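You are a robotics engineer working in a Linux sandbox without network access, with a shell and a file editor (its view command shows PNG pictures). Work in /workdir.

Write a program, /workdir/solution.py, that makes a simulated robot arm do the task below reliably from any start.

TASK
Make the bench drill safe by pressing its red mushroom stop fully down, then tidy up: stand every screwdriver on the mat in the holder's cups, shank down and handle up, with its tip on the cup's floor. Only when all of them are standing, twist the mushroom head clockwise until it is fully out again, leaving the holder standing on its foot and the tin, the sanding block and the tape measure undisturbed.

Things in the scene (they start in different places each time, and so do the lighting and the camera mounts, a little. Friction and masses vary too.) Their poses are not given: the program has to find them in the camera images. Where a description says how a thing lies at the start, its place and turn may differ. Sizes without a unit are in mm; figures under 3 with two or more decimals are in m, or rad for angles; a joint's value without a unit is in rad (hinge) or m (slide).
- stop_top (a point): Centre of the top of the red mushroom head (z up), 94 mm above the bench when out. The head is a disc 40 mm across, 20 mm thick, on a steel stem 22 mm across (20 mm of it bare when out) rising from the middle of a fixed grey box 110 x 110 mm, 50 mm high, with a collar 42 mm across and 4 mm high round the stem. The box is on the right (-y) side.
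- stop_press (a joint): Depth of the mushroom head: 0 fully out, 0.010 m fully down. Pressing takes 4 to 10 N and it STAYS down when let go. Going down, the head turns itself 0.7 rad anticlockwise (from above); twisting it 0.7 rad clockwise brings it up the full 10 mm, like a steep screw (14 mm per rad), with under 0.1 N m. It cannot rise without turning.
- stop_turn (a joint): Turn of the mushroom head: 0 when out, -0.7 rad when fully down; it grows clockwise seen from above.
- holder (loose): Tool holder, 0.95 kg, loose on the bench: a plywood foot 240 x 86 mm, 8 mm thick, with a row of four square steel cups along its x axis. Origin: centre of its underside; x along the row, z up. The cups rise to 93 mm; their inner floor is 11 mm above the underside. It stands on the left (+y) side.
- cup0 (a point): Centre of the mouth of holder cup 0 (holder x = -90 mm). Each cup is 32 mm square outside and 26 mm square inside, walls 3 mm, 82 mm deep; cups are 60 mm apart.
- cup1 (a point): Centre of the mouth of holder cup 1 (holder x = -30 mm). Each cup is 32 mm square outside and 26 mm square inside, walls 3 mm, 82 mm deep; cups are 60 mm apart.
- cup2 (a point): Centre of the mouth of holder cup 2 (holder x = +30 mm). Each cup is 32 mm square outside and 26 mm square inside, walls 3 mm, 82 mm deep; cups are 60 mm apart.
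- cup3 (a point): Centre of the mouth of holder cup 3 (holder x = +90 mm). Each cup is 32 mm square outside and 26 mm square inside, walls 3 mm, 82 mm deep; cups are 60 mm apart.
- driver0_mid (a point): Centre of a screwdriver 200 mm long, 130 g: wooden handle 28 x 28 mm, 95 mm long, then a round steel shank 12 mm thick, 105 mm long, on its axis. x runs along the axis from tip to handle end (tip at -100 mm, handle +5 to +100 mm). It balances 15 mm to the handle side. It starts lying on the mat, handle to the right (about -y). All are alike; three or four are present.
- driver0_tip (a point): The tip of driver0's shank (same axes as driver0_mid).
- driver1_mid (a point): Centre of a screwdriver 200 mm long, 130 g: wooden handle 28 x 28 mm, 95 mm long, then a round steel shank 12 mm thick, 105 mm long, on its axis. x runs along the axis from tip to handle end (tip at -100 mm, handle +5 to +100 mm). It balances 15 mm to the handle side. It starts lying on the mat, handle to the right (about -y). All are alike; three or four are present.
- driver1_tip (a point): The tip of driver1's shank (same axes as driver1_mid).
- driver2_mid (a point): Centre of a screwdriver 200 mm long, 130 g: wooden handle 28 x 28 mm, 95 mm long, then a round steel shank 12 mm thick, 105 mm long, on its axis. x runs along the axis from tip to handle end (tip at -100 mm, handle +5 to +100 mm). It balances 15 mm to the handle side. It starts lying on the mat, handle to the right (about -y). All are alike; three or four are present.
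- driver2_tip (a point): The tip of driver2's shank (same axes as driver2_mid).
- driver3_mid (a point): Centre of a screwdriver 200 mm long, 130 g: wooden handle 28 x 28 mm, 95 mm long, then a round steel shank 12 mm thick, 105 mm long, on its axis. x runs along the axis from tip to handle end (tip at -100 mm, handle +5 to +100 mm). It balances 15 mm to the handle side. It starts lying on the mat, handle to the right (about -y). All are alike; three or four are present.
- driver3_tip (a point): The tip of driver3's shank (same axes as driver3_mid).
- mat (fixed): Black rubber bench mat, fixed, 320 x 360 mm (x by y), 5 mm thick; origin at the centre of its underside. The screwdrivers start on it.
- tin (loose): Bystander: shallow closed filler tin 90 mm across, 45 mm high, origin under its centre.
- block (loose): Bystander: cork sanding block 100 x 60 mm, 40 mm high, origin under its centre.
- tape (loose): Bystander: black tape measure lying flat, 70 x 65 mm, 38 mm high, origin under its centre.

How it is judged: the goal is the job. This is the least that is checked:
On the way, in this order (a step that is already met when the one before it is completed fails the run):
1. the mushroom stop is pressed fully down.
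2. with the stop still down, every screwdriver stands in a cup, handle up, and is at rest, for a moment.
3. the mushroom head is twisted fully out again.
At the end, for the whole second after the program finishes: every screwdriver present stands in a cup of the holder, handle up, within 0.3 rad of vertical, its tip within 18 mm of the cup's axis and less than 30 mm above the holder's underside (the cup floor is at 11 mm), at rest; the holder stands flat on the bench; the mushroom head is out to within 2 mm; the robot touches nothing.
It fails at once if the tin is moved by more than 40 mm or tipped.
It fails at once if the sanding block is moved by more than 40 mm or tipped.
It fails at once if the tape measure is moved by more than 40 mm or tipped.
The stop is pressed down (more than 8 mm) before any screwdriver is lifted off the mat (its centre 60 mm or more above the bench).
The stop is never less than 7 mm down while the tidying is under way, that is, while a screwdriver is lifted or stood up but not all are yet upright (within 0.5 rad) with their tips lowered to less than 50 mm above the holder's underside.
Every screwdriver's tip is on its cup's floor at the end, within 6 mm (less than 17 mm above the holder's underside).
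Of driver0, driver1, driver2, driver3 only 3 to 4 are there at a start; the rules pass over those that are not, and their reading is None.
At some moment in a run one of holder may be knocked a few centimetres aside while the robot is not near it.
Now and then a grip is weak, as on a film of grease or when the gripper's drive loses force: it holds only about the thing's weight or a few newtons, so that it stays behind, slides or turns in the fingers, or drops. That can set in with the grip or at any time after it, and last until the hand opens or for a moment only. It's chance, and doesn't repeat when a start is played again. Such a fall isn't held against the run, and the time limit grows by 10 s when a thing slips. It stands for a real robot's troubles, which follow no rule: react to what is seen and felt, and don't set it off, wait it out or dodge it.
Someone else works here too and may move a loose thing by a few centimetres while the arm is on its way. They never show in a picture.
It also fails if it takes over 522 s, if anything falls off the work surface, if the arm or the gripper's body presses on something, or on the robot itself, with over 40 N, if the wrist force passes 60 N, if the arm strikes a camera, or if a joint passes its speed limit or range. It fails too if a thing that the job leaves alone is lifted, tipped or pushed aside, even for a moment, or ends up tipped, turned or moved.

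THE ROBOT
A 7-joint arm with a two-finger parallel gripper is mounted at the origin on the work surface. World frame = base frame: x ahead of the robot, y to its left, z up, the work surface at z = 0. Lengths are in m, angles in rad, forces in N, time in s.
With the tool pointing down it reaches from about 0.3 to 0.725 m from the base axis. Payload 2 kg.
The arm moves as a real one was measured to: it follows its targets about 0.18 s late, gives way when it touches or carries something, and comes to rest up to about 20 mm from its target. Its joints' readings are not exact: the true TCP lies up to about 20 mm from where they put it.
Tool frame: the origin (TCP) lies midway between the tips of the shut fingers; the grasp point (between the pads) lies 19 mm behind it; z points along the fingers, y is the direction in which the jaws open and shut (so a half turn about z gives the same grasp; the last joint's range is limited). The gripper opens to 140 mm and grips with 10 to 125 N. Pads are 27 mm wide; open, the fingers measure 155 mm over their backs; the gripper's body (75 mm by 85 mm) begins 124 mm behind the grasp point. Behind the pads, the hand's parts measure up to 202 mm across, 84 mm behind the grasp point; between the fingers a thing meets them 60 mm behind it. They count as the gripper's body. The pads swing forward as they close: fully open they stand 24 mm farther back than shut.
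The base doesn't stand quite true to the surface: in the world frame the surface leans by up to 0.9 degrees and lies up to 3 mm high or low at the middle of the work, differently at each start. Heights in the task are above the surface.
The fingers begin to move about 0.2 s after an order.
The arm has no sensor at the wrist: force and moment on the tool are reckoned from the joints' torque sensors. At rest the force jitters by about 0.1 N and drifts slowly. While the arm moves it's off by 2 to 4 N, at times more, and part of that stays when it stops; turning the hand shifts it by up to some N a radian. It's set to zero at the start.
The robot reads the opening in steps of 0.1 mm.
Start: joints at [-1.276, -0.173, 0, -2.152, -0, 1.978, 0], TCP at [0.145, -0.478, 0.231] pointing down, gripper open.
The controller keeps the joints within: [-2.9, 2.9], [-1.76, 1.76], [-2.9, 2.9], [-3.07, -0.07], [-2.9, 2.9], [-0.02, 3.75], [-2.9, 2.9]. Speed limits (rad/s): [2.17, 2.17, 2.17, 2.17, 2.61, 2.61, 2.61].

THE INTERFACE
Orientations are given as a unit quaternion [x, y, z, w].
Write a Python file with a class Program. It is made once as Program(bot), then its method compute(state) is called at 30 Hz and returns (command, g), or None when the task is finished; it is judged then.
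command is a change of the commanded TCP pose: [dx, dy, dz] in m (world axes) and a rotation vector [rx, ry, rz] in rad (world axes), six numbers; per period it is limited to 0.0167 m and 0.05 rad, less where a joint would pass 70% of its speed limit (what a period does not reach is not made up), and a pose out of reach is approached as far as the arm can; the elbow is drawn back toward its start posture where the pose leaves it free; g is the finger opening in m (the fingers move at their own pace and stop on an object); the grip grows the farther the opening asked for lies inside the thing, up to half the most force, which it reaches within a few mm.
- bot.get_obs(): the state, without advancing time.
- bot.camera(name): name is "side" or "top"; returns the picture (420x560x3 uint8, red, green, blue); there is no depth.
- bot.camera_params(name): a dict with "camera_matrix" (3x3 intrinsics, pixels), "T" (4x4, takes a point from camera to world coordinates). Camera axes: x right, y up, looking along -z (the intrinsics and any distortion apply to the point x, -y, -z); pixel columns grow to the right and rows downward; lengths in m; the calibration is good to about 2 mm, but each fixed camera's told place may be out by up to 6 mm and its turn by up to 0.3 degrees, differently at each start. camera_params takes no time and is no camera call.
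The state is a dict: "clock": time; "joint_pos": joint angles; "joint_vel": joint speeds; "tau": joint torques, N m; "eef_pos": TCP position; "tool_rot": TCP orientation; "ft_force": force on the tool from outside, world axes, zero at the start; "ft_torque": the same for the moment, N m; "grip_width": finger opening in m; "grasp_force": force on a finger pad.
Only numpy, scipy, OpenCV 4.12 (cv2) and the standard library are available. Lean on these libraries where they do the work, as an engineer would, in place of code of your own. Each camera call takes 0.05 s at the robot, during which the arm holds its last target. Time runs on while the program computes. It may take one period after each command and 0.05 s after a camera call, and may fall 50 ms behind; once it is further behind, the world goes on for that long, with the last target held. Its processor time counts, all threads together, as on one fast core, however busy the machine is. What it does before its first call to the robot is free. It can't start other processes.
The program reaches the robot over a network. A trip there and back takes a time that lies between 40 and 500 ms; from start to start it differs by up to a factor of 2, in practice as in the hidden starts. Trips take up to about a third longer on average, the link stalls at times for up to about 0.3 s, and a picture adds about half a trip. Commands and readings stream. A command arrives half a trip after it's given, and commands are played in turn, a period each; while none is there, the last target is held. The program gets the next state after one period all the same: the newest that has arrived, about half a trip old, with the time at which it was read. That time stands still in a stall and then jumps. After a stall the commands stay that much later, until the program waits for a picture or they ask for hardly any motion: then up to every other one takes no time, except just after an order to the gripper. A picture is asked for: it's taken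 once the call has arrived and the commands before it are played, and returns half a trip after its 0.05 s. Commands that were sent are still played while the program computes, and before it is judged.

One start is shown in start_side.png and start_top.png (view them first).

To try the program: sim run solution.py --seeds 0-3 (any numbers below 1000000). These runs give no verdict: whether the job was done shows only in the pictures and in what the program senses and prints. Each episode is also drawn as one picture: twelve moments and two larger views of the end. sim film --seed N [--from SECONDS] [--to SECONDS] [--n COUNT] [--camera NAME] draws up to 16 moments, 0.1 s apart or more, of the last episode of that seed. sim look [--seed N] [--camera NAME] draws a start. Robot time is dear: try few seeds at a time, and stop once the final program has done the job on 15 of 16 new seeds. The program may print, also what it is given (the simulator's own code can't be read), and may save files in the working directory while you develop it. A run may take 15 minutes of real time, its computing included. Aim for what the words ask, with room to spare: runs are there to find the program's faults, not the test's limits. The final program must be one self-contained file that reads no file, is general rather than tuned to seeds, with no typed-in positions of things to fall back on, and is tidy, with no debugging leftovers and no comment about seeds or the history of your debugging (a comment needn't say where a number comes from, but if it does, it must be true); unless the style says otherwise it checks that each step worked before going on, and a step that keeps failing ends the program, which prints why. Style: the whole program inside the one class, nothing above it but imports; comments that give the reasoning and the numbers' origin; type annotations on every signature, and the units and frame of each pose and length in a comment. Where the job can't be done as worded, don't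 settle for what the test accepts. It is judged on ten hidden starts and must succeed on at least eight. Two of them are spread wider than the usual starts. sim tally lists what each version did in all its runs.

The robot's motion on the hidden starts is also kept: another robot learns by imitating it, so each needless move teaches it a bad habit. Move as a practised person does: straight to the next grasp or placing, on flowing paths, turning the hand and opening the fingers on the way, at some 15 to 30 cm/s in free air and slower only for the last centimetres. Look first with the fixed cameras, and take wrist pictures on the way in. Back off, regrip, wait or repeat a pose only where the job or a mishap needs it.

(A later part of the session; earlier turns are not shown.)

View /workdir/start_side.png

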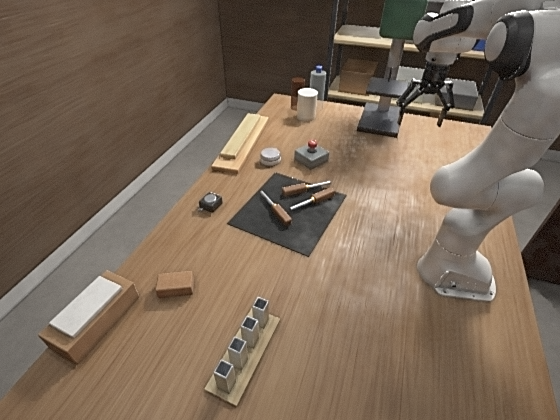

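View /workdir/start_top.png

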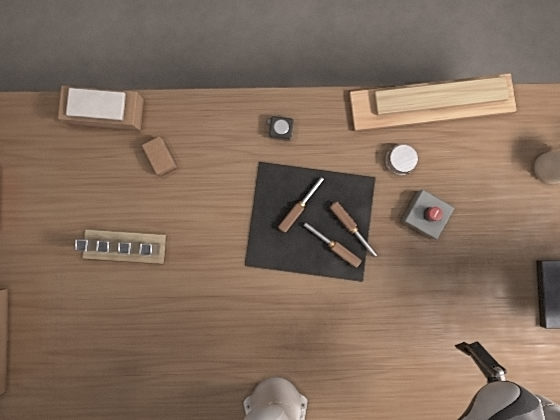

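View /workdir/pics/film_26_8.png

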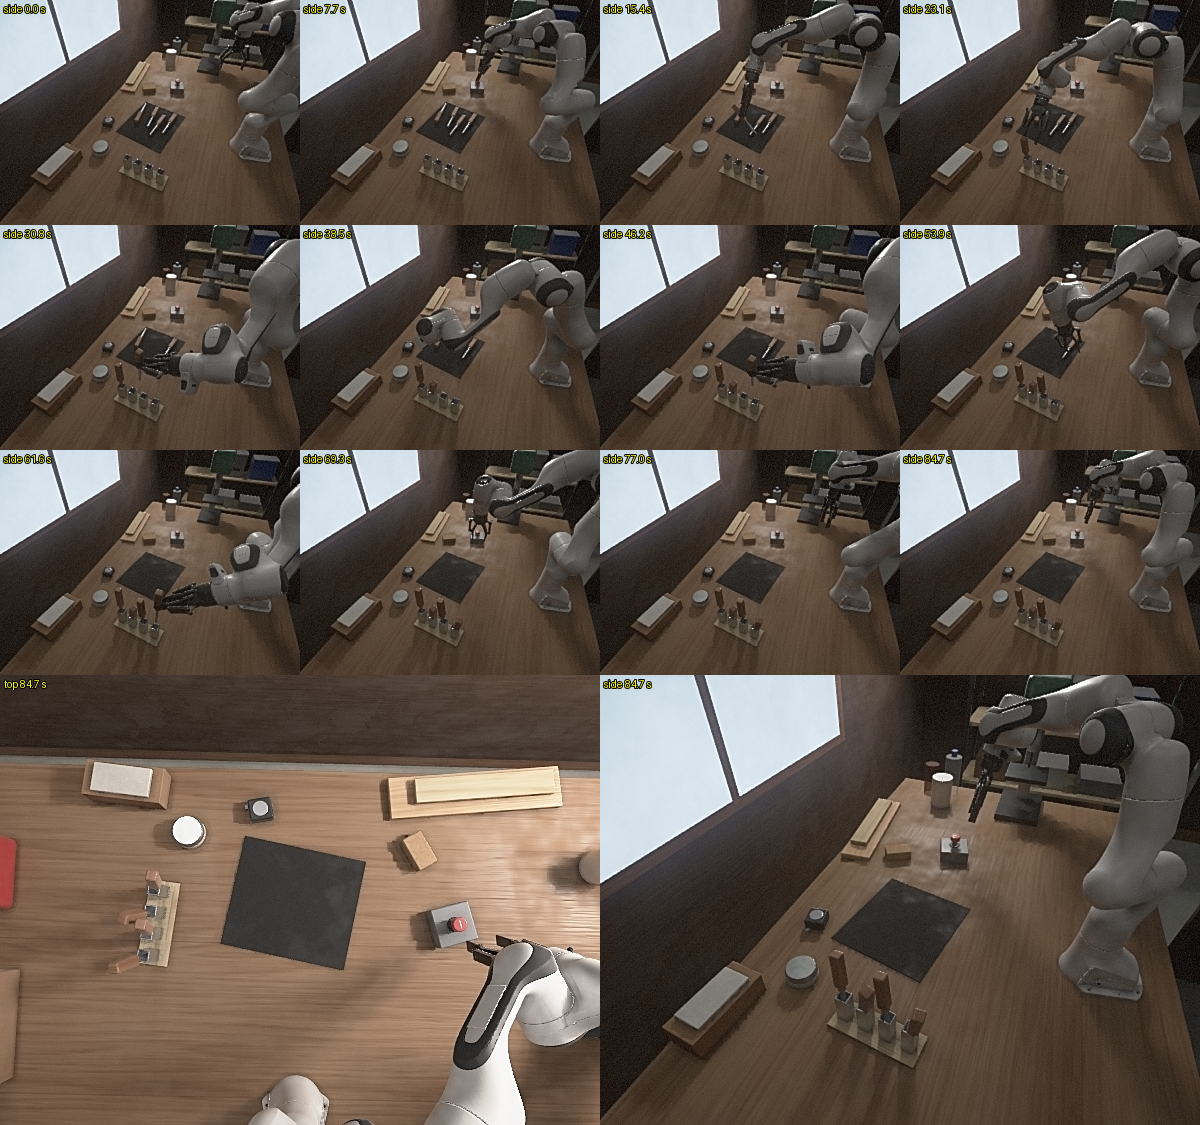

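View /workdir/pics/film_26_5.png

View /workdir/pics/film_26_6.png

View /workdir/pics/film_26_7.png

```bash
cd /workdir && cat devtail.py ana.py summ.py ed.py; grep -h "handles (\[0\|handles (\[3" out.txt
```

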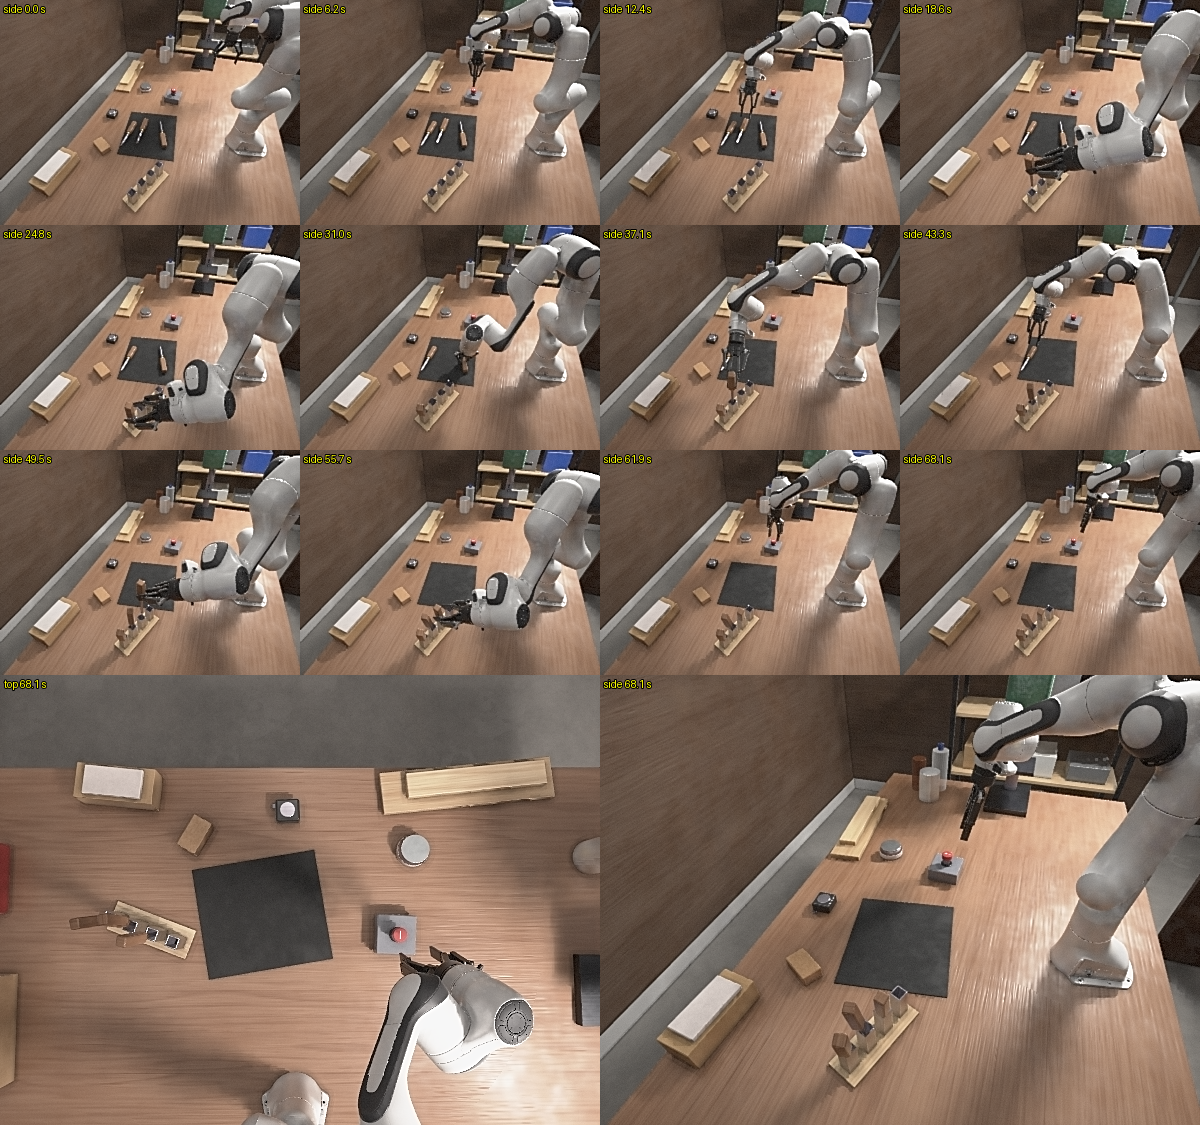

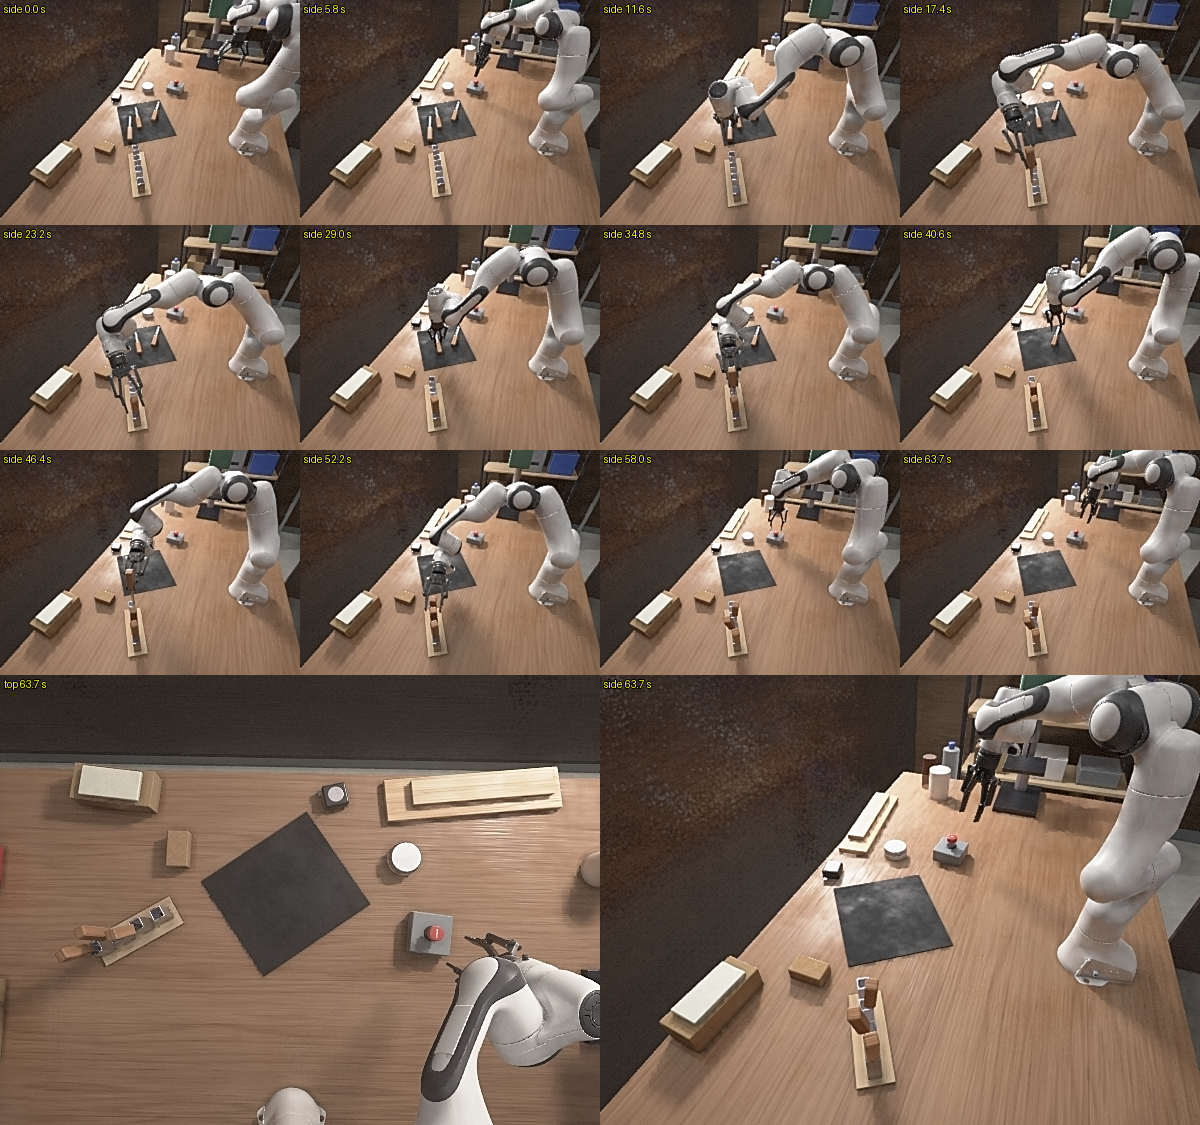

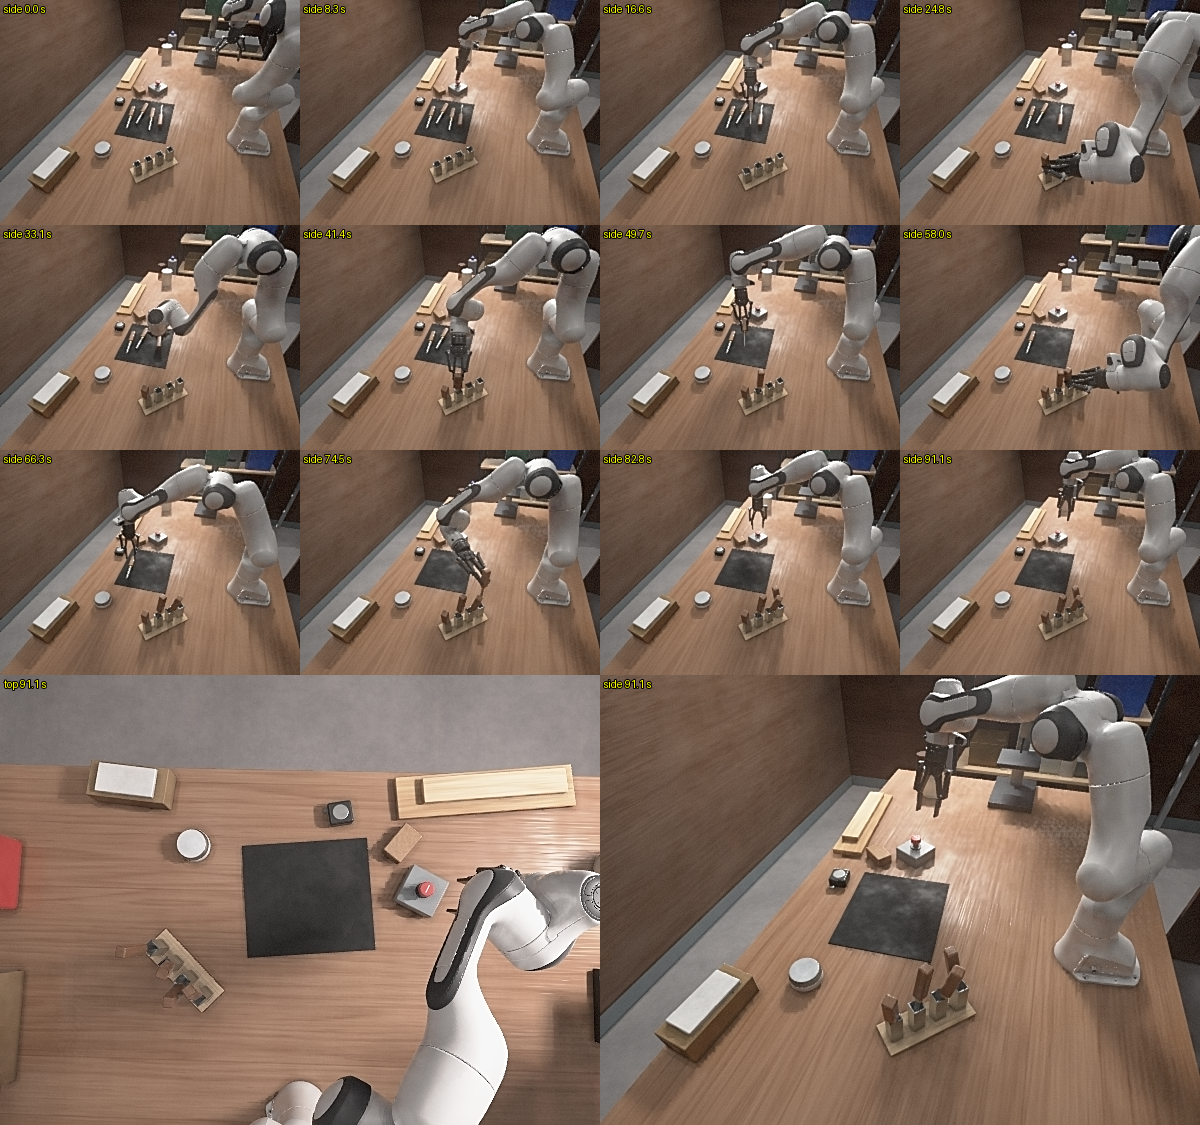

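```text

import pickle as _pk, time as _tm, traceback as _tb, copy as _cp
np.set_printoptions(precision=4,suppress=True,linewidth=170)
_Base=Program
class Program(_Base):
    def __init__(s,bot):
        s.L=[];s.K=[];s.t0=_tm.time();super().__init__(bot)
    nl=nk=0
    def save(s):
        if s.nk==0:print('dump',f'run_{s.t0:.3f}')
        with open(f'/workdir/data/run_{s.t0:.3f}.pkl','ab') as f:_pk.dump((s.L[s.nl:],s.K[s.nk:]),f)
        s.nl,s.nk=len(s.L),len(s.K)
    def find_holder(s,*a):
        r=super().find_holder(*a);s.hv=r[0];return r
    def snap(s):
        return {k:_cp.deepcopy(getattr(s,k)) for k in ('x','cov','loose','filled','order','held','lag','state','mark_out','total','q','grip','goal')}
    def photograph(s,c):
        super().photograph(c);s.K.append({'views':[(v.name,np.uint8(v.image))+tuple(v[2:]) for v in s.views],'pre':s.snap()});s.tp=_tm.process_time()
    def rebase(s):
        g=s.goal;tr=s.trim;super().rebase()
        if s.K and 'post' not in s.K[-1]:
            s.K[-1]['post']=s.snap();s.save();print(f"[{len(s.K)-1}] t={s.state['clock']:.1f} {''.join(v.name[0] for v in s.views)} cpu={_tm.process_time()-s.tp:.2f} off={(s.between(g,s.goal)[:3]*1e3).round(1)} trim={(tr*1e3).round(0)} hv={s.hv:.2f} hol={s.x[32:35].round(4)} q={s.q.round(2)}")
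    def compute(s,st):
        try: r=super().compute(st)
        except Exception: print(_tb.format_exc()[-1500:]);r=None
        s.L.append((st,s.goal.copy(),s.pose('hand'),s.grip,s.trim.copy(),None if r is None else r[0],s.held))
        if r is None or st['clock']>400:
            s.save();return None
        return r

def _wrap(n,extra=lambda s:''):
    f=getattr(_Base,n)
    def g(s,*a,**k):
        t=_tm.process_time();b=extra(s);r=f(s,*a,**k);print('   ',n,a,'->',np.round(r,3) if isinstance(r,float) else {k:round(float(v),2) for k,v in r.items()} if isinstance(r,dict) else r,b,'>' if len(str(b)) else '',extra(s),f'{_tm.process_time()-t:.2f}s');return r
    setattr(Program,n,g)
_wrap('track_held',lambda s:s.held.round(4));_wrap('handles');_wrap('head_turn');_wrap('count_up',lambda s:(np.round(s.loose,3).tolist(),s.filled));_wrap('track_driver');_wrap('find_fallen')
def _app(s,target,axis,point,*a):
    t=s.state['clock'];r=yield from _Base.approach(s,target,axis,point,*a);print(f"    approach {r} {t:.1f}+{s.state['clock']-t:.1f}s trim {(s.trim*1e3).round(1)}");return r
Program.approach=_app

def _opt(s,*a):
    r=_Base.options(s,*a);print('    options',[round(float(o[0]),1) for o in r]);return r
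Program.options=_opt
def _inc(s,cup):
    r=yield from _Base.in_cup(s,cup);d=np.linalg.inv(s.pose('holder'))@s.pose('hand')@s.in_hand(s.held);print('    in_cup',r,[v.name for v in s.views],((s.place(d,s.TIP)-[s.CUP_X[cup],0,0])*1e3).round(1),((s.place(d,s.TIP*.18)-[s.CUP_X[cup],0,0])*1e3).round(1));return r
Program.in_cup=_inc
def _me(s,f,sg):
    print('    touch',(s.linearise(f)[0]*1e3).round(1));_Base.measure(s,f,sg)
Program.measure=_me
import pickle,time,sys,numpy as np,cv2,glob
from pl import plot
exec(open('solution.py').read());cv2.setNumThreads(1)
np.set_printoptions(precision=3,suppress=True,linewidth=170)
RUNS=sorted(glob.glob('data/run_*.pkl'))
FIRST={};EYES=[]
def load(i):
    f=open(RUNS[i] if isinstance(i,int) else glob.glob(f'data/run_*{i}*')[0],'rb');L=[];K=[]
    while f.peek(1):a,b=pickle.load(f);L+=a;K+=b
    FIRST.update({v[0]:np.float32(v[1]) for v in K[0]['views']});EYES[:]=[v[3][:3,3] for v in K[0]['views']];return L,K
def at(k,w='post'):
    P=Program(None)
    import copy
    for a,b in k.get(w,k['pre']).items():setattr(P,a,copy.deepcopy(b))
    P.views=[P.View(v[0],v[1].astype(np.float32),*v[2:]) for v in k['views']];P.mask_robot();P.first=FIRST;P.eyes=EYES;return P
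def draw(P,v,bodies,c,size=(140,110),Z=4):
    u=P.project(v,np.array([c]))[0];M=np.array([[Z,0,Z*(size[0]/2-u[0])],[0,Z,Z*(size[1]/2-u[1])]])
    im=cv2.warpAffine(np.uint8(v.image[:,:,::-1]),M,(size[0]*Z,size[1]*Z),flags=cv2.INTER_CUBIC)
    for b in bodies:
        for p in P.outline(b,v)[1][::2]: cv2.circle(im,np.int32((p*Z+M[:,2]).round()).tolist(),1,(0,255,0),-1)
    return im
def grid(ims,n,fn):
    ims=ims+[ims[0]*0]*(-len(ims)%n);cv2.imwrite(fn,np.vstack([np.hstack(ims[i:i+n]) for i in range(0,len(ims),n)]))
def trace(L,fn,a=0,b=999):
    L=[l for l in L if a<=l[0]['clock']<=b and l[5] is not None];t=[l[0]['clock'] for l in L]
    plot([('p',t,[np.r_[l[2][:3,3],l[1][:3,3]] for l in L]),('z',t,[[l[2][2,3],l[1][2,3]] for l in L]),('cmd',t,[l[5][:3]*30 for l in L]),('qd',t,[l[0]['joint_vel'] for l in L]),('q',t,[l[0]['joint_pos'] for l in L]),('f',t,[l[0]['ft_force'] for l in L]),('g',t,[[l[0]['grip_width'],l[3],l[0]['grasp_force']/1000] for l in L])],fn,H=170)
def prep(P):P.masked={v.name:np.dstack([v.image,P.clear_of_robot(v)]) for v in P.views}
def drawd(P,v,Ts,c,size=(110,120),Z=4):
    im=draw(P,v,[],c,size,Z);u=P.project(v,np.array([c]))[0];o=Z*(np.array(size)/2-u)
    for T,col in Ts:
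        for part in (P.box((.0525,0,0),(.095,.03,.03)),P.cylinder(.008,-.1,.005,0)):
            cv2.polylines(im,[cv2.convexHull(np.int32(P.project(v,P.place(T,part))*Z+o))],True,col,1)
    return im
import re,sys
for l in open('out.txt'):
    l=l.rstrip()
    if re.search(r'head_turn \(\) -> (0\.[67]|None)|track_driver.*True +0\.0|options|approach True \S+\+[0-3]\.|printed:|drawn',l):continue
    if l.strip().startswith('[') :
        m=re.search(r'off=\[(.*?)\].*hv=(\S+)',l)
        if m and (max(abs(float(x)) for x in m[1].split())<14 or '[0]' in l) and float(m[2])>.3 and '-v' not in sys.argv:continue
        l=re.sub(r' trim=\[.*?\]','',l)
    m=re.search(r'track_held \(\) -> (\S+)',l)
    if m and float(m[1])<.03 and '-v' not in sys.argv:continue
    print(l[:230])
def sub(f,*ab):
    f='src/'+f+'.py';s=open(f).read()
    for a,b in zip(ab[::2],ab[1::2]):
        assert a in s,(f,a);s=s.replace(a,b)
    open(f,'w').write(s)
def cut(f,a,b,new=''):
    f='src/'+f+'.py';s=open(f).read();i=s.index(a);j=s.index(b,i) if b else len(s);open(f,'w').write(s[:i]+new+s[j:])
        handles ([3],) -> {3: 1.27}    0.02s
        handles ([3, 2],) -> {3: 2.38, 2: 1.78}    0.04s
        handles ([3, 2, 1],) -> {3: 2.55, 1: 2.17, 2: 1.46}    0.06s
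        handles ([3],) -> {3: 2.53}    0.03s
        handles ([3, 2],) -> {3: 3.48, 2: 2.11}    0.04s
        handles ([3, 2, 1],) -> {2: 2.55, 1: 2.46, 3: 1.99}    0.06s
        handles ([3],) -> {3: 1.71}    0.02s
        handles ([3, 2],) -> {2: 2.03, 3: 1.87}    0.04s
        handles ([3, 2, 1, 0],) -> {2: 1.82, 0: 1.28, 3: 1.13, 1: 0.4}    0.20s
        handles ([0],) -> {0: 2.15}    0.03s
        handles ([0, 1],) -> {0: 2.0, 1: 0.99}    0.06s
        handles ([0, 1, 2, 3],) -> {2: 2.6, 0: 2.16, 3: 1.12, 1: -0.24}    0.21s
```

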